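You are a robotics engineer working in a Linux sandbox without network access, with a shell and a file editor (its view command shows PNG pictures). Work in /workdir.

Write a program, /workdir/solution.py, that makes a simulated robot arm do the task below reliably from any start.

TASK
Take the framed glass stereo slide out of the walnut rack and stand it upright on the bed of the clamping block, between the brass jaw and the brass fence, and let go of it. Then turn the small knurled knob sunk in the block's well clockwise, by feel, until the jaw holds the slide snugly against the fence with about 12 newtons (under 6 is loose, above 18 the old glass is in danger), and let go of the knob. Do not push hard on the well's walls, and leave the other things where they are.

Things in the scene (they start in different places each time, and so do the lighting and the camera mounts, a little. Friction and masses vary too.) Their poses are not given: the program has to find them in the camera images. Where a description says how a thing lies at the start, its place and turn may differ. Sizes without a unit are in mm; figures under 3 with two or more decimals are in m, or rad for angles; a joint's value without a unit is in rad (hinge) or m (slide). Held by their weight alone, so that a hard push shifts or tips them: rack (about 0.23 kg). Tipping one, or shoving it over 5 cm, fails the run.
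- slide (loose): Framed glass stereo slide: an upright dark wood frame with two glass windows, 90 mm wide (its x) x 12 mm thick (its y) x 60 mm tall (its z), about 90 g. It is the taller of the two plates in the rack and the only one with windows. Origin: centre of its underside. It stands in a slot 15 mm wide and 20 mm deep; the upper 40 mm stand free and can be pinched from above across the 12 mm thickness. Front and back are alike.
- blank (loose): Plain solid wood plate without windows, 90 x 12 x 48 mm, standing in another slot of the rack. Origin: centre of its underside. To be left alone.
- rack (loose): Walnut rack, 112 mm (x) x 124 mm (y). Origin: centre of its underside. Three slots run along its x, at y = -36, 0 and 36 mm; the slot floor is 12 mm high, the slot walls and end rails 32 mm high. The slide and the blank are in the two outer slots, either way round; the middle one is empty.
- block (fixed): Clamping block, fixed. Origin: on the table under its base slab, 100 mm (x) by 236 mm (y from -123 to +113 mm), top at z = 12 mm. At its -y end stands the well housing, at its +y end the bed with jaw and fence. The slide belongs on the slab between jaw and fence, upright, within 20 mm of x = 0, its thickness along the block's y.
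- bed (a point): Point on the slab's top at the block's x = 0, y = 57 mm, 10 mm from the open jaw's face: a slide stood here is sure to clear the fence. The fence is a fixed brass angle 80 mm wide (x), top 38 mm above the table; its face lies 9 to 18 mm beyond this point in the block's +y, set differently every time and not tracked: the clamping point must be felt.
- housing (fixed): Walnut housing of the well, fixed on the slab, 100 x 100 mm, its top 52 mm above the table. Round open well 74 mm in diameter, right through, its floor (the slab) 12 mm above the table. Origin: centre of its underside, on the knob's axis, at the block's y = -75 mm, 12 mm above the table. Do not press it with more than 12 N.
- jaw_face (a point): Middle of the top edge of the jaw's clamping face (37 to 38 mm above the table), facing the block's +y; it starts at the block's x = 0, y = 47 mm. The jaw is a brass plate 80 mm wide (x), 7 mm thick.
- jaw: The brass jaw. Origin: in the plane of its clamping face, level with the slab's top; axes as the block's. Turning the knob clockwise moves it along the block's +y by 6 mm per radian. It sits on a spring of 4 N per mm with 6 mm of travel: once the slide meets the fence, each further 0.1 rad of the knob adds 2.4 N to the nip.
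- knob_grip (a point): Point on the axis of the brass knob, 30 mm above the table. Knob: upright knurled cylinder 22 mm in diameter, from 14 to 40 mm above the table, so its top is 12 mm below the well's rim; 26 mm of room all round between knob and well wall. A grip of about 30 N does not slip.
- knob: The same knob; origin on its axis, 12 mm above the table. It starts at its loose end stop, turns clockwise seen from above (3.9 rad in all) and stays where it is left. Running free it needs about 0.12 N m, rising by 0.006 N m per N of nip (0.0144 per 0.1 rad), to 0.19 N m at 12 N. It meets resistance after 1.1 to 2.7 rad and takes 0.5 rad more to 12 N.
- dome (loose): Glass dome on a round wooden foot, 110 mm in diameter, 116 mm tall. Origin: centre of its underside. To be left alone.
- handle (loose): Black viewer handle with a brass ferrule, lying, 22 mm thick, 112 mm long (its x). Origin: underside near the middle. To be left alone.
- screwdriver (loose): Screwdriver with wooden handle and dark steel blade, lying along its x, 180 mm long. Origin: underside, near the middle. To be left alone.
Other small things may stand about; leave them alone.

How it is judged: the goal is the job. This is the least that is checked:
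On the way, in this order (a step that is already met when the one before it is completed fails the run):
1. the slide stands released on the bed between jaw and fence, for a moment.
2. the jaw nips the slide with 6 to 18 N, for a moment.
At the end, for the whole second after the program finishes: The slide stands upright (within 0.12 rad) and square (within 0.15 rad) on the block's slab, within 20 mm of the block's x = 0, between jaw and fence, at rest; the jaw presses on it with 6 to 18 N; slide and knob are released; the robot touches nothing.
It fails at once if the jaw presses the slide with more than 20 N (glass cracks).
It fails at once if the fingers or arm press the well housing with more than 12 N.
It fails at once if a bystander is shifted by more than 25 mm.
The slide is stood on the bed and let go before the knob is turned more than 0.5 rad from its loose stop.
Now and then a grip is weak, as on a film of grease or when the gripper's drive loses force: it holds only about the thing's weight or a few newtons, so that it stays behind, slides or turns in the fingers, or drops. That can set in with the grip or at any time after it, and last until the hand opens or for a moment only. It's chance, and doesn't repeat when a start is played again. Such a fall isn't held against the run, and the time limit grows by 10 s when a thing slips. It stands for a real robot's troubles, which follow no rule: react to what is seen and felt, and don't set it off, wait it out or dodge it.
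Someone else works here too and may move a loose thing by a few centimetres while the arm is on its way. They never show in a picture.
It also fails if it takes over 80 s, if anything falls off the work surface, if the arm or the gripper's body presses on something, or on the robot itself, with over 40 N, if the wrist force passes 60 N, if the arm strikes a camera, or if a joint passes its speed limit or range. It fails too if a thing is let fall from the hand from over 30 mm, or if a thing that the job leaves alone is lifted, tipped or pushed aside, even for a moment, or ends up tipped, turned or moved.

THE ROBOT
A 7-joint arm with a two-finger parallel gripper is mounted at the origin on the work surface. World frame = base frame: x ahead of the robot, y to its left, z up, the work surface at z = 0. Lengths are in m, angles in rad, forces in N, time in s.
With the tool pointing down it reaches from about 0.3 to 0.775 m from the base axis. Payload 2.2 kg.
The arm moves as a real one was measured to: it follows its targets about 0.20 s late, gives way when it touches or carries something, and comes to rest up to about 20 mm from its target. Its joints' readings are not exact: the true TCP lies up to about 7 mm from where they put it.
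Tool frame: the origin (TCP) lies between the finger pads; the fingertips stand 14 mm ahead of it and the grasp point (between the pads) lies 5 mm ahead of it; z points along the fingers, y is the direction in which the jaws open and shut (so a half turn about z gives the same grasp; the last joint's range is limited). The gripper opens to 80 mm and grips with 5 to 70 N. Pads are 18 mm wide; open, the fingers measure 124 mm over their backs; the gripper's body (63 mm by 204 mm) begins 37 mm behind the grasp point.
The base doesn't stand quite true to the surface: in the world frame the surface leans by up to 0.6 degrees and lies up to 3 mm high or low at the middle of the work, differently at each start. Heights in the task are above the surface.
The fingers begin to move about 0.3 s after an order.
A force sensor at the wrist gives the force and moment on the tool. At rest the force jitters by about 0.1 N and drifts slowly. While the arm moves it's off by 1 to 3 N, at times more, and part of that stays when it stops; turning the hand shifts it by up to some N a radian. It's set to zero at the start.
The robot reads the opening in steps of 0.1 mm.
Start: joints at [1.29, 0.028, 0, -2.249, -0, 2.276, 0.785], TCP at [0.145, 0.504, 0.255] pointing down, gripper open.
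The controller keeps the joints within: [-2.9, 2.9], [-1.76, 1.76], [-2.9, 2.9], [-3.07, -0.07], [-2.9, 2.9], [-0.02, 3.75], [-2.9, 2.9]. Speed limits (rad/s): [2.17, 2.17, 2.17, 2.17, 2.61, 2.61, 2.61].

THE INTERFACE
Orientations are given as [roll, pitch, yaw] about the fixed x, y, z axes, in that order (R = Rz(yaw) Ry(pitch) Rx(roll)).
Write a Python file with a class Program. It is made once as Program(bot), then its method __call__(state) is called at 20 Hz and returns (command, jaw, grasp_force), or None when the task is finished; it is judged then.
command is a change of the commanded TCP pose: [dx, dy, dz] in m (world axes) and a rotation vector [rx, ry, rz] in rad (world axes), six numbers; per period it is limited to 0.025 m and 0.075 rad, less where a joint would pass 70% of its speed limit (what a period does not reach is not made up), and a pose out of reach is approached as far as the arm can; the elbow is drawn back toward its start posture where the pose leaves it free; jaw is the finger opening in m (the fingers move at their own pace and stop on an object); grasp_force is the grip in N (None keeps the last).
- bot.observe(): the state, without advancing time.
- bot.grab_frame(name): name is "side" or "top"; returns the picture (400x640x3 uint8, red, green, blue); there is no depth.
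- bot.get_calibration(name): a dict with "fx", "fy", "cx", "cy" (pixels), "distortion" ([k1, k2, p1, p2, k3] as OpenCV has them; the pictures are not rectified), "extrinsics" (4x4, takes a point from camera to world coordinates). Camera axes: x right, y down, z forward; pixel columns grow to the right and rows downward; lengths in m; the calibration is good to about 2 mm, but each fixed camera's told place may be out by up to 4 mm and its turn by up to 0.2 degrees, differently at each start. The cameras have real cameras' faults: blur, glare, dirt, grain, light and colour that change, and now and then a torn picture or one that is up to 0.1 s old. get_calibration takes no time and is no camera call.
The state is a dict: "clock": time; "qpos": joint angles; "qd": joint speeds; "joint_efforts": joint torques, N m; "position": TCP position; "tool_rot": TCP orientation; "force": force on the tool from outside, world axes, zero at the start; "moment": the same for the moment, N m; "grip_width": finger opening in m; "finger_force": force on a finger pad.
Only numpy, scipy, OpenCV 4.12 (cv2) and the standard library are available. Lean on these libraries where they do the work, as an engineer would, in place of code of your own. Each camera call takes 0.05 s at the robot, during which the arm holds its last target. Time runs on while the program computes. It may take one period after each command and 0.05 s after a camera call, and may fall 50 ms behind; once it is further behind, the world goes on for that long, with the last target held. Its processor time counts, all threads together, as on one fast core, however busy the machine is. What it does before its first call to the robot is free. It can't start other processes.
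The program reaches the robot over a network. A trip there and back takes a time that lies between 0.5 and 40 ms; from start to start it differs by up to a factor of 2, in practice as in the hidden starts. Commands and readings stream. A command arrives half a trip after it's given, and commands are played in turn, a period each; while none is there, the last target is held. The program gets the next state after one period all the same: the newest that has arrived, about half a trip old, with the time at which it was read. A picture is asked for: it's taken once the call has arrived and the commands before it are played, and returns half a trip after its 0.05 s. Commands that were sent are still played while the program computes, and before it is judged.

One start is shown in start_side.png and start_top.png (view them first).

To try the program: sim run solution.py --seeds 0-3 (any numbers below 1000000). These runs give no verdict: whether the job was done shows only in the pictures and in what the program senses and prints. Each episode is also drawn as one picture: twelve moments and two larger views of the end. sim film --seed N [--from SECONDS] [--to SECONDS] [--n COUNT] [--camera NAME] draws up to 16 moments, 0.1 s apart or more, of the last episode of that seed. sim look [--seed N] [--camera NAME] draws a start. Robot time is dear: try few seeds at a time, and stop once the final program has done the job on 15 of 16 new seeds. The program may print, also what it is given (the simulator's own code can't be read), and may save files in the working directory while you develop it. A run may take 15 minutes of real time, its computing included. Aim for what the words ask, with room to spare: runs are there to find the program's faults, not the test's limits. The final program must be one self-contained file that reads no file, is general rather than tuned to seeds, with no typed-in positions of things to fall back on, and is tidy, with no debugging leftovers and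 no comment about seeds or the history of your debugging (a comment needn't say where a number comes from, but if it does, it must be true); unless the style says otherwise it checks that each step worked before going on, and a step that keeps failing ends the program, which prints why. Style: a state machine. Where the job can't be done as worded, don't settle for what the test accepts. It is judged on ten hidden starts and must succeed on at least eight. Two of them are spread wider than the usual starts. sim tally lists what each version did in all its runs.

View /workdir/start_side.png

View /workdir/start_top.png

```bash
cd /workdir; ls -la; sim --help; sim run --help; sim look --help; sim film --help; nproc; python3 -V
```

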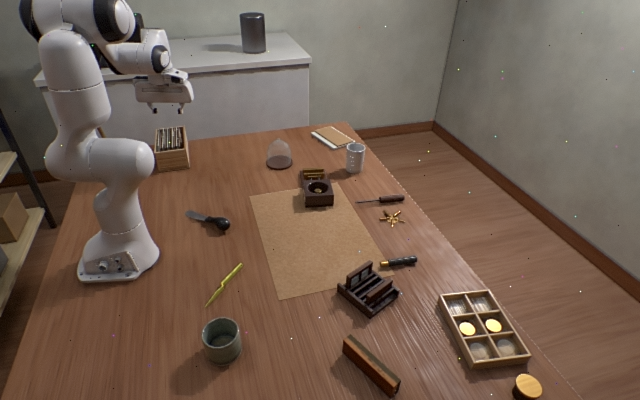

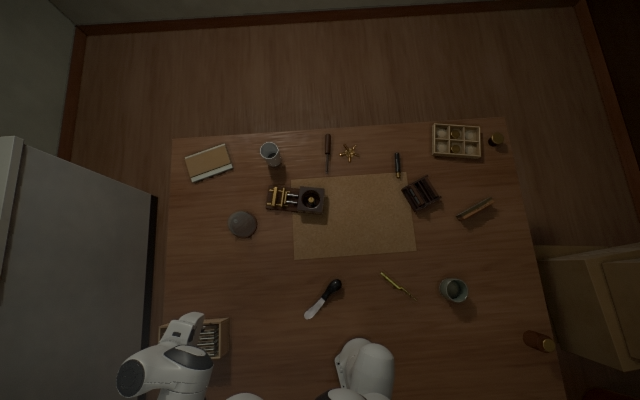

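```text
total 588
drwxr-xr-x  3 agent agent   4096 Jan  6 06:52 .
drwxr-xr-x 23 root  root    4096 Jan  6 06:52 ..
drwxr-xr-x  2 agent agent   4096 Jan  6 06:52 pics
-rw-r--r--  1 agent agent 341942 Jan  1  1970 start_side.png
-rw-r--r--  1 agent agent 245152 Jan  1  1970 start_top.png
usage: sim [-h] {run,look,film,tally} ...

positional arguments:
  {run,look,film,tally}

options:
  -h, --help            show this help message and exit
usage: sim run [-h] [--seeds SEEDS] [--film] program

positional arguments:
  program

options:
  -h, --help     show this help message and exit
  --seeds SEEDS
  --film
usage: sim look [-h] [--seed SEED] [--camera CAMERA]

options:
  -h, --help       show this help message and exit
  --seed SEED
  --camera CAMERA
usage: sim film [-h] [--seed SEED] [--from START] [--to STOP] [--n N]
                [--camera CAMERA]

options:
  -h, --help       show this help message and exit
  --seed SEED
  --from START
  --to STOP
  --n N
  --camera CAMERA
4
Python 3.13.15
```

```bash
cd /workdir; ls pics; for s in 0 1; do sim look --seed $s; done; sim look --seed 0 --camera top; ls pics; sim tally; python3 -c "
import cv2
for n,(x,y,w,h) in (('side',(270,150,180,180)),('top',(250,130,210,120))):
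    im=cv2.imread(f'start_{n}.png')[y:y+h,x:x+w]
    cv2.imwrite(f'/tmp/z_{n}.png',cv2.resize(im,None,fx=6,fy=6,interpolation=cv2.INTER_CUBIC))
"; pip list 2>/dev/null
```

View /tmp/z_side.png

View /tmp/z_top.png

```text
picture: /workdir/pics/look_1.png
picture: /workdir/pics/look_2.png
picture: /workdir/pics/look_3.png
look_1.png
look_2.png
look_3.png
no runs yet
```

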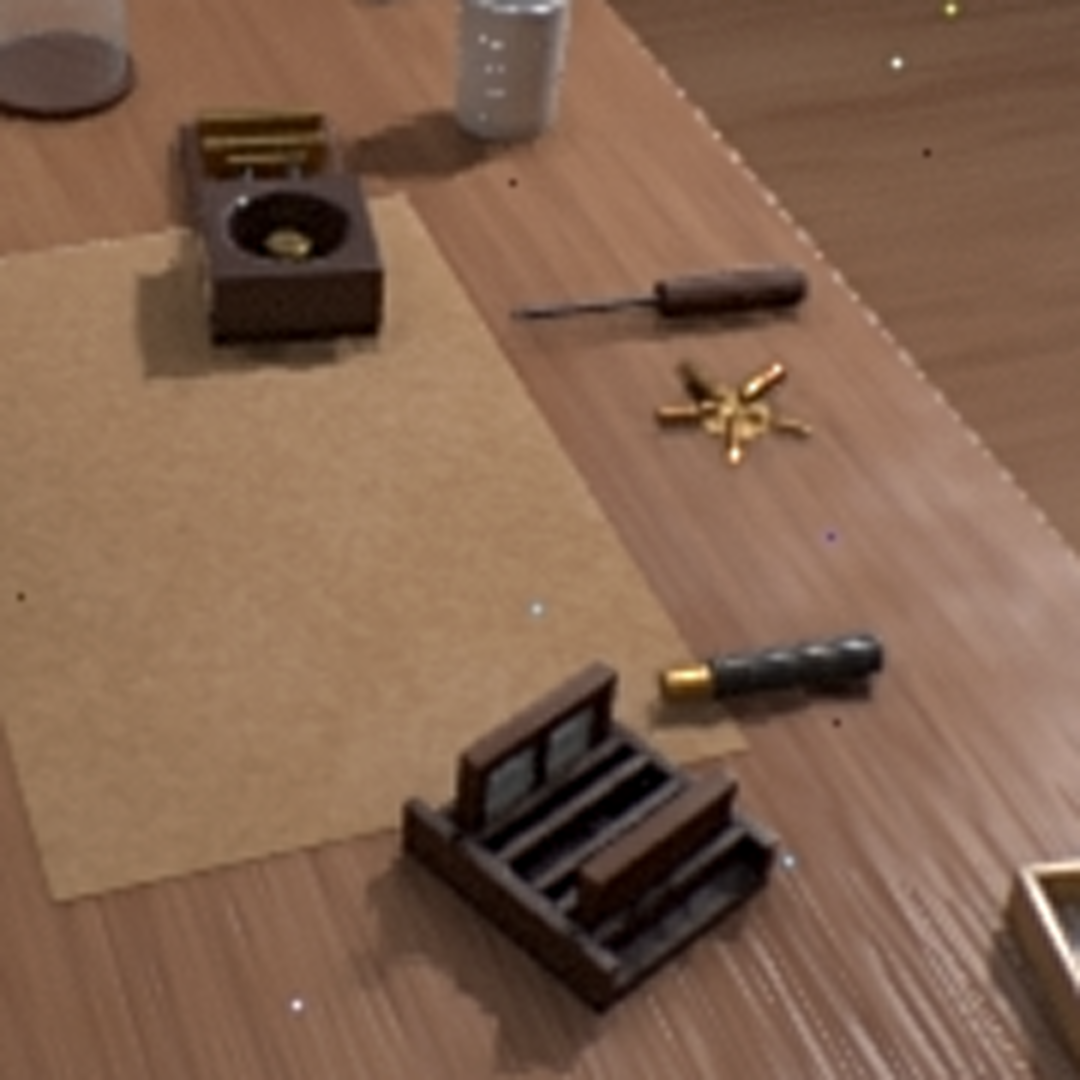

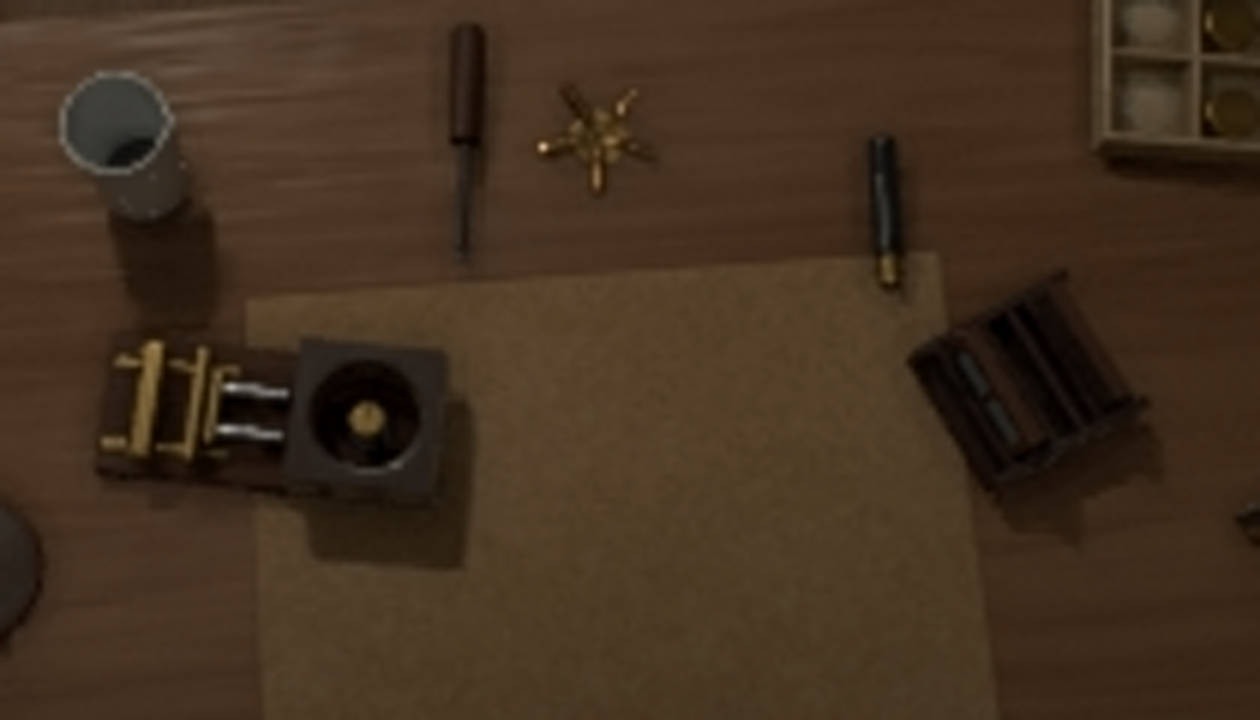

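```bash
cd /workdir; mkdir -p dev data; cat > dev/collect.py <<'E'
import numpy as np, pickle, os, time
class Program:
    def __init__(s,bot): s.bot=bot
    def __call__(s,st):
        d={'st':st}
        for n in ('side','top'):
            d[n]=[s.bot.grab_frame(n) for _ in range(4)]
            d['c'+n]=s.bot.get_calibration(n)
        k=len(os.listdir('/workdir/data'))
        f='/workdir/data/s%d_%d.pkl'%(k,int(time.time()*1000)%100000)
        pickle.dump(d,open(f,'wb')); print(f)
        if k==0: print(d['cside'],d['ctop'],st)
        return None
E
time sim run dev/collect.py --seeds 0-11; ls data pics
```

View /workdir/pics/look_1.png

```text
seed 0: ran (1.93 s)
  peaks (forces smoothed over 0.04 s; joint_speed as a share of its limit): {'wrist_N': 0.03, 'joint_speed': 0.0}
  printed:
    /workdir/data/s0_77841.pkl
    {'fx': 393.66, 'fy': 392.64, 'cx': 311.07, 'cy': 201.75, 'distortion': array([-0.05142,  0.05377, -0.00019,  0.00067, -0.01749]), 'extrinsics': array([[ 0.95487331, -0.16629343,  0.24609643,  0.27127965],
           [-0.29694063, -0.55282819,  0.77859312, -0.96340277],
           [ 0.00657412, -0.81653382, -0.57726016,  0.80451149],
           [ 0.        ,  0.        ,  0.        ,  1.        ]])} {'fx': 289.35, 'fy': 289.35, 'cx': 334.2444444444444, 'cy': 202.59444444444443, 'distortion': array([0., 0., 0., 0., 0.]), 'extrinsics': array([[-0.02367379, -0.9766632 ,  0.21346792,  0.34263226],
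           [-0.9996905 ,  0.02476014,  0.00241658,  0.04048274],
           [-0.00764568, -0.21334464, -0.97694709,  1.17268782],
           [ 0.        ,  0.        ,  0.        ,  1.        ]])} {'clock': 0.0, 'qpos': array([ 1.28988249e+00,  2.90759841e-02,  1.33268518e-04, -2.25458720e+00,
           -1.10649373e-07,  2.27598552e+00,  7.85432784e-01]), 'qd': array([-0.00168452, -0.00073765, -0.00144838, -0.00029354,  0.00085535,
            0.00213037,  0.00018452]), 'joint_efforts': array([-8.15419470e-02, -3.00248895e+01, -8.93266136e-03,  2.18115343e+01,
            4.71192429e-01,  2.55650075e+00,  3.46707421e-02]), 'position': array([0.14479256, 0.50205631, 0.25147086]), 'tool_rot': array([-3.14158914,  0.00767767,  1.28998003]), 'force': array([0., 0., 0.]), 'moment': array([-0.00206708, -0.00133706, -0.00310921]), 'finger_force': 0.0, 'grip_width': 0.080512}
seed 1: ran (1.86 s)
  peaks (forces smoothed over 0.04 s; joint_speed as a share of its limit): {'wrist_N': 0.03, 'joint_speed': 0.0}
  printed:
    /workdir/data/s1_78865.pkl
seed 2: ran (1.95 s)
  peaks (forces smoothed over 0.04 s; joint_speed as a share of its limit): {'wrist_N': 0.03, 'joint_speed': 0.0}
  printed:
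    /workdir/data/s2_79756.pkl
seed 3: ran (1.85 s)
  peaks (forces smoothed over 0.04 s; joint_speed as a share of its limit): {'wrist_N': 0.05, 'joint_speed': 0.0}
  printed:
    /workdir/data/s3_80392.pkl
seed 4: ran (1.84 s)
  peaks (forces smoothed over 0.04 s; joint_speed as a share of its limit): {'wrist_N': 0.03, 'joint_speed': 0.0}
  printed:
    /workdir/data/s4_85893.pkl
seed 5: ran (1.92 s)
  peaks (forces smoothed over 0.04 s; joint_speed as a share of its limit): {'wrist_N': 0.04, 'joint_speed': 0.0}
  printed:
    /workdir/data/s5_87082.pkl
seed 6: ran (1.96 s)
  peaks (forces smoothed over 0.04 s; joint_speed as a share of its limit): {'wrist_N': 0.03, 'joint_speed': 0.0}
  printed:
    /workdir/data/s6_87968.pkl
seed 7: ran (1.92 s)
  peaks (forces smoothed over 0.04 s; joint_speed as a share of its limit): {'wrist_N': 0.04, 'joint_speed': 0.0}
  printed:
    /workdir/data/s7_89191.pkl
seed 8: ran (1.85 s)
  peaks (forces smoothed over 0.04 s; joint_speed as a share of its limit): {'wrist_N': 0.04, 'joint_speed': 0.0}
  printed:
    /workdir/data/s8_94693.pkl
seed 9: ran (1.91 s)
  peaks (forces smoothed over 0.04 s; joint_speed as a share of its limit): {'wrist_N': 0.02, 'joint_speed': 0.0}
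  printed:
    /workdir/data/s9_95035.pkl
seed 10: ran (1.87 s)
  peaks (forces smoothed over 0.04 s; joint_speed as a share of its limit): {'wrist_N': 0.02, 'joint_speed': 0.0}
  printed:
    /workdir/data/s10_96784.pkl
seed 11: ran (1.87 s)
  peaks (forces smoothed over 0.04 s; joint_speed as a share of its limit): {'wrist_N': 0.04, 'joint_speed': 0.0}
  printed:
    /workdir/data/s11_97390.pkl
12 run
data:
s0_77841.pkl
s10_96784.pkl
s11_97390.pkl
s1_78865.pkl
s2_79756.pkl
s3_80392.pkl
s4_85893.pkl
s5_87082.pkl
s6_87968.pkl
s7_89191.pkl
s8_94693.pkl
s9_95035.pkl

pics:
look_1.png
look_2.png
look_3.png

real	0m25.227s
user	0m0.036s
sys	0m0.004s
```

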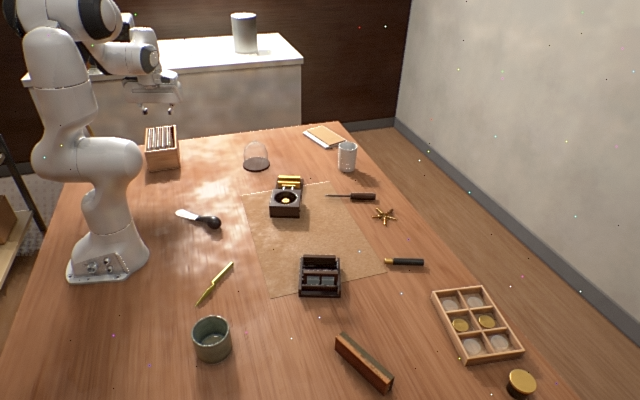

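```bash
cd /workdir; cat > dev/common.py <<'E'
import pickle,glob,numpy as np,cv2
def load(k): return pickle.load(open(glob.glob(f'/workdir/data/s{k}_*')[0],'rb'))
def save(n,im): cv2.imwrite(n,np.clip(im,0,255).astype(np.uint8)[...,::-1])
def grid(ims,c):
    while len(ims)%c: ims.append(ims[0]*0)
    return np.vstack([np.hstack(ims[i:i+c]) for i in range(0,len(ims),c)])
E
cd dev; python3 -c "
from common import *
for n,(x,y,w,h) in (('side',(210,140,260,200)),('top',(220,130,260,170))):
    save(f'/tmp/m_{n}.png',grid([cv2.resize(np.median(load(k)[n],0)[y:y+h,x:x+w],None,fx=2,fy=2,interpolation=cv2.INTER_CUBIC) for k in range(12)],4))
"
```

View /tmp/m_side.png

View /tmp/m_top.png

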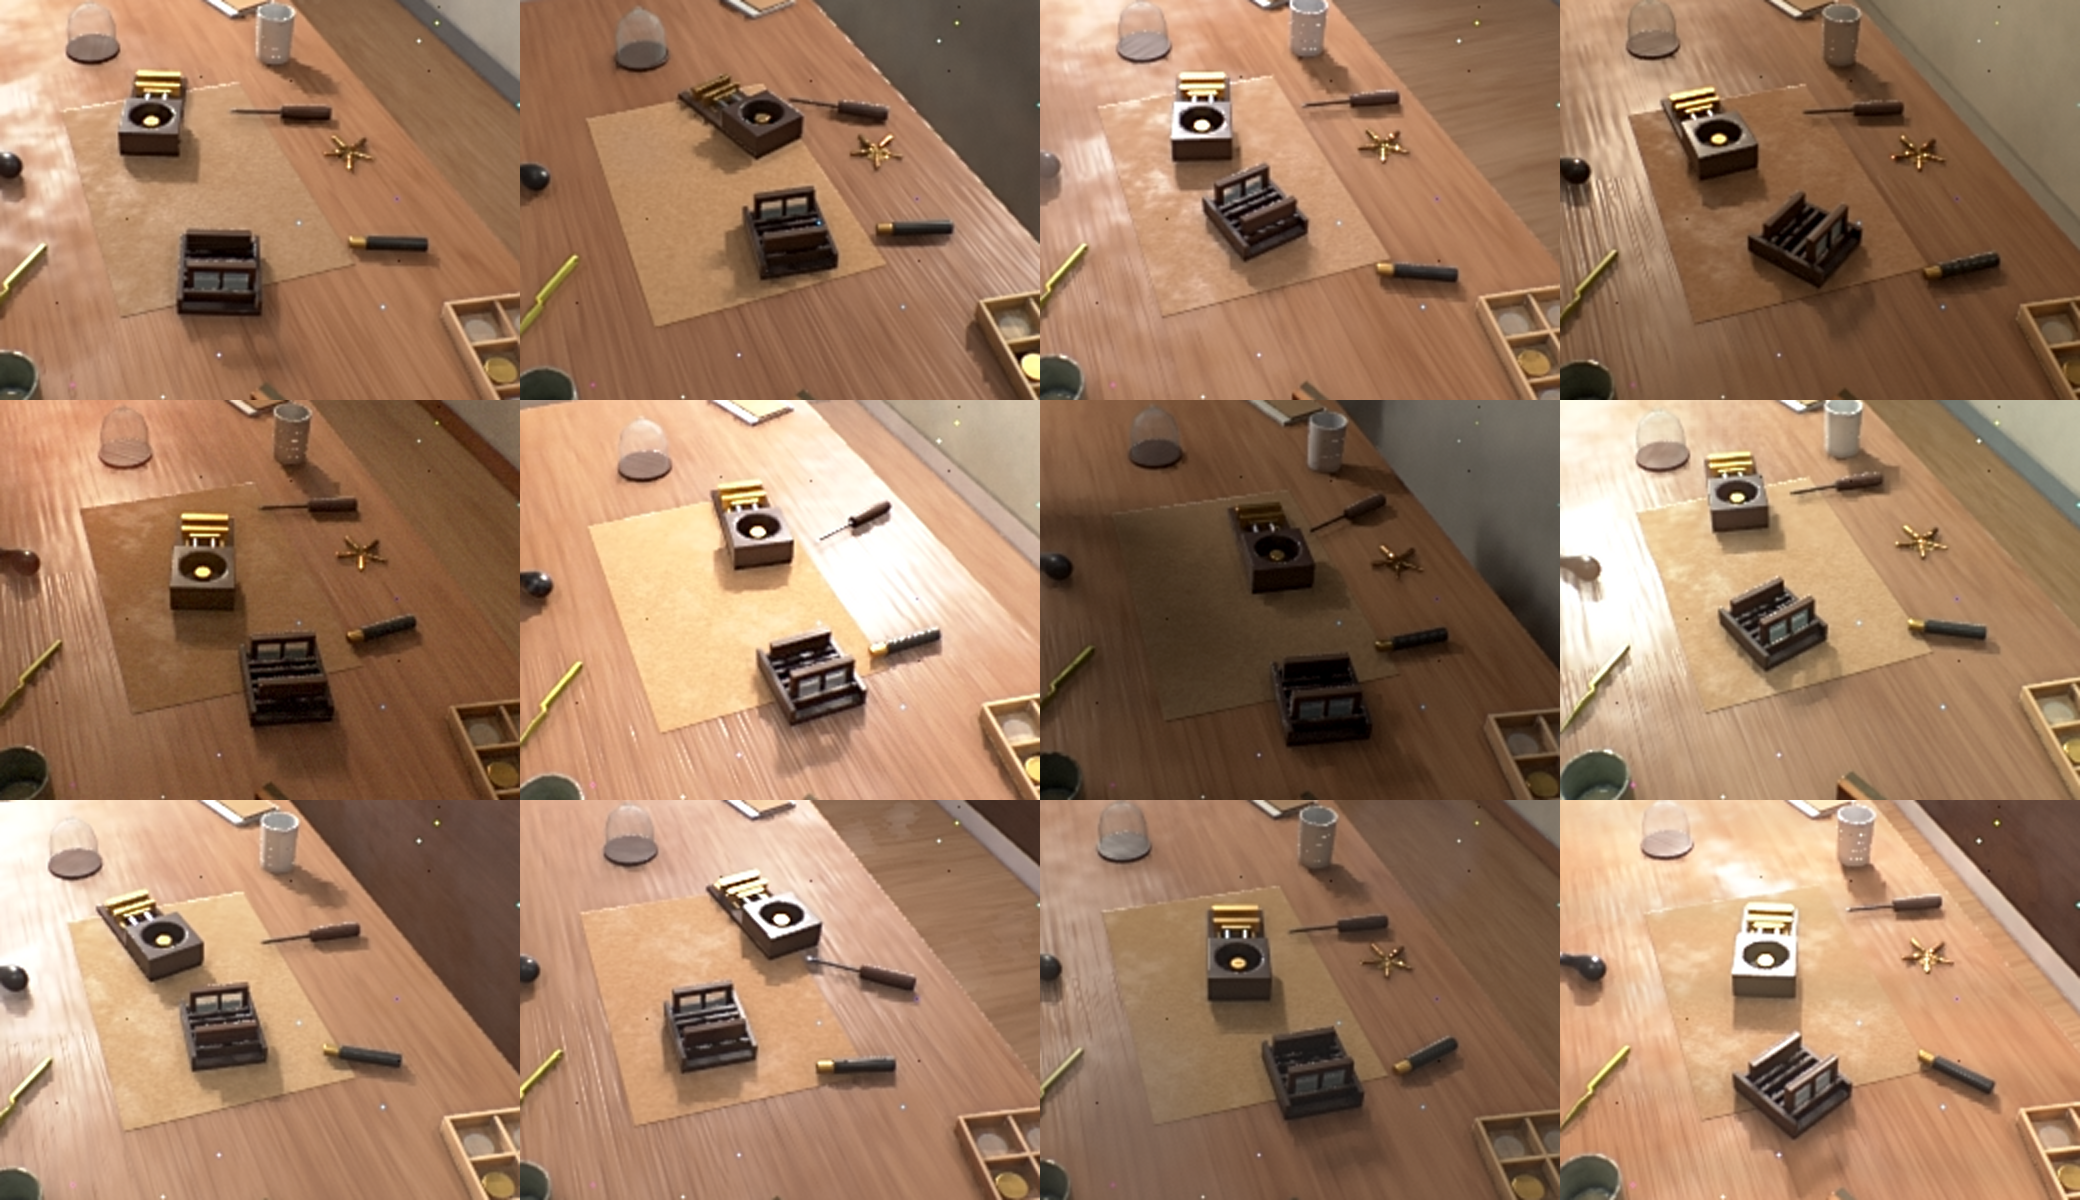

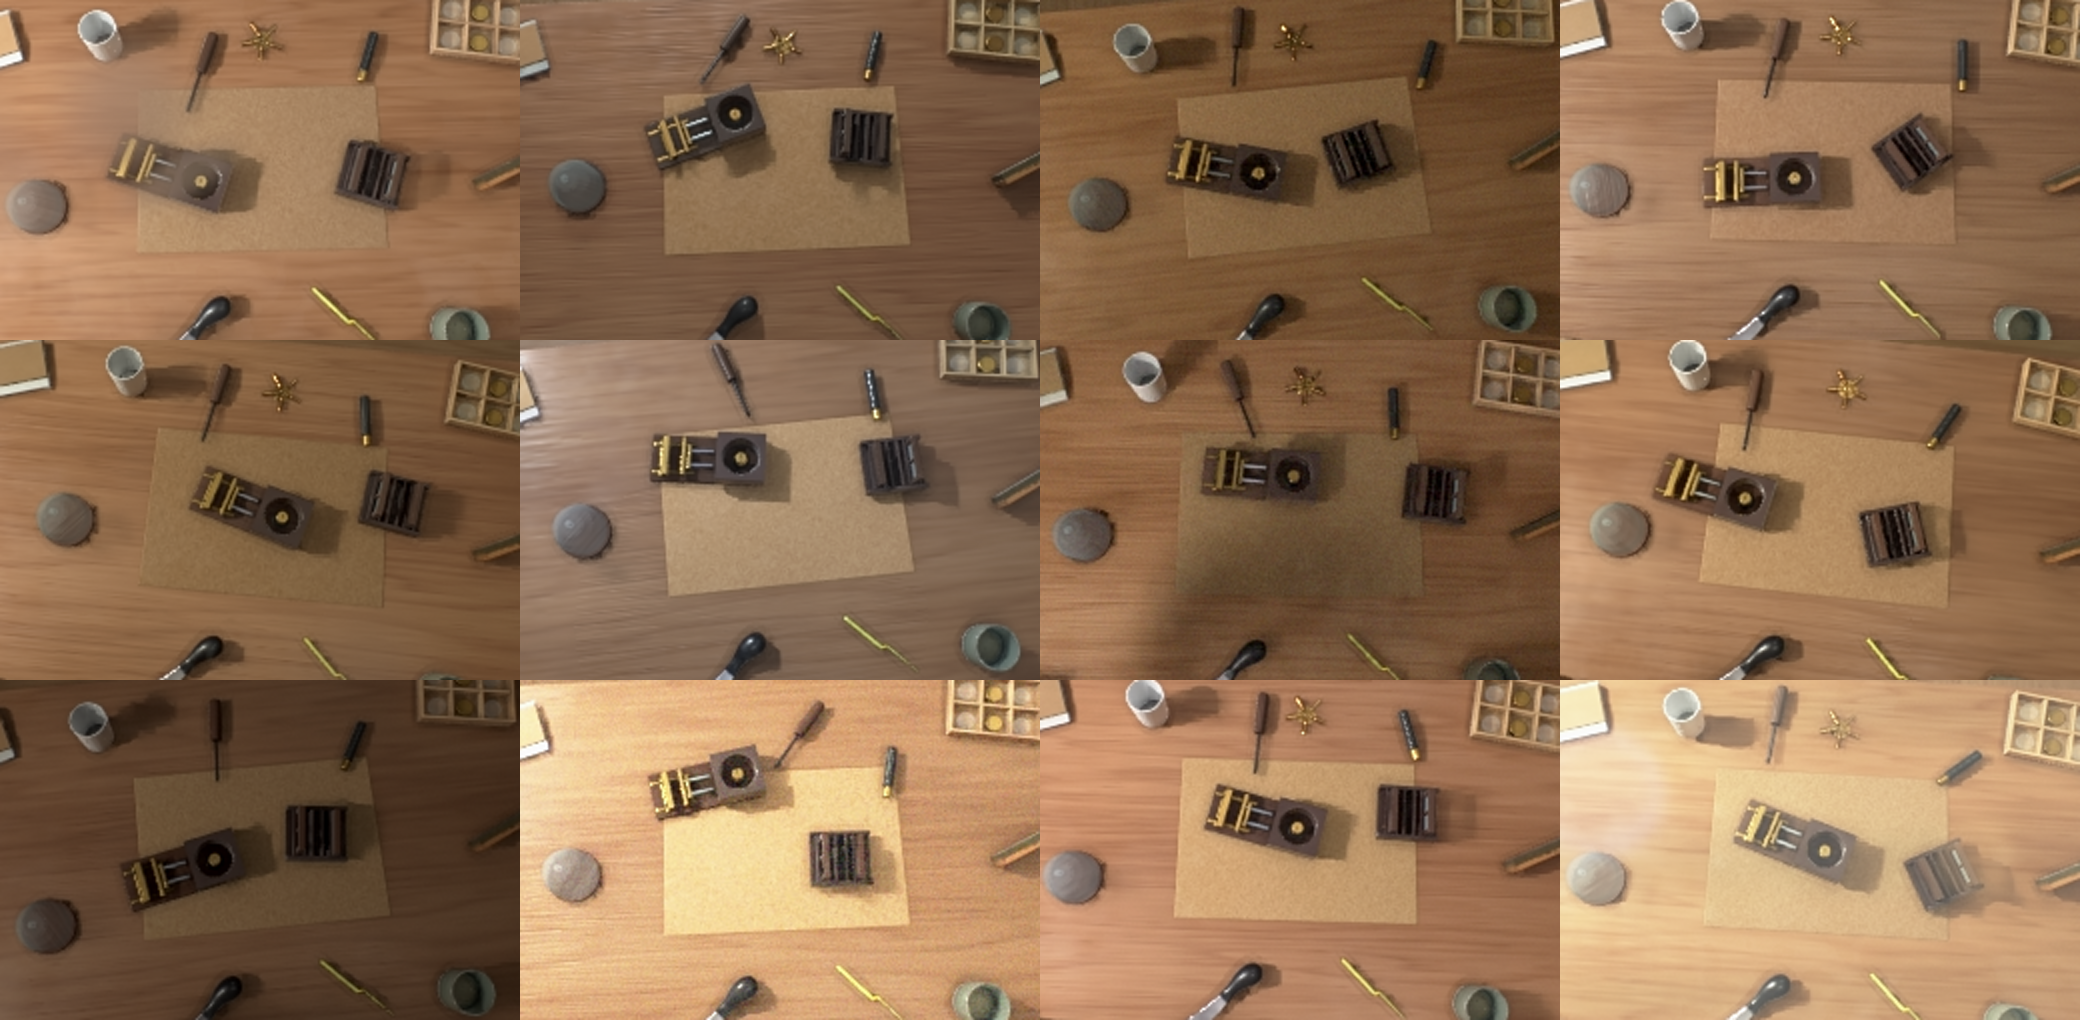

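```bash
cd /workdir/dev; python3 -c "
from common import *
def z(k,n,cx,cy,r):
    im=np.mean(load(k)[n],0)[cy-r:cy+r,cx-r:cx+r]
    im=(im/np.percentile(im,98))**0.75*255
    return cv2.resize(im,(600,600),interpolation=cv2.INTER_LANCZOS4)
save('/tmp/a.png',grid([z(1,'side',322,197,36),z(8,'side',285,207,36),z(3,'side',332,260,36),z(7,'side',317,252,36),z(5,'side',355,278,36),z(0,'side',320,276,36),z(1,'top',313,193,36),z(5,'top',314,190,36),z(3,'top',396,207,26)],3))
"
```

View /tmp/a.png

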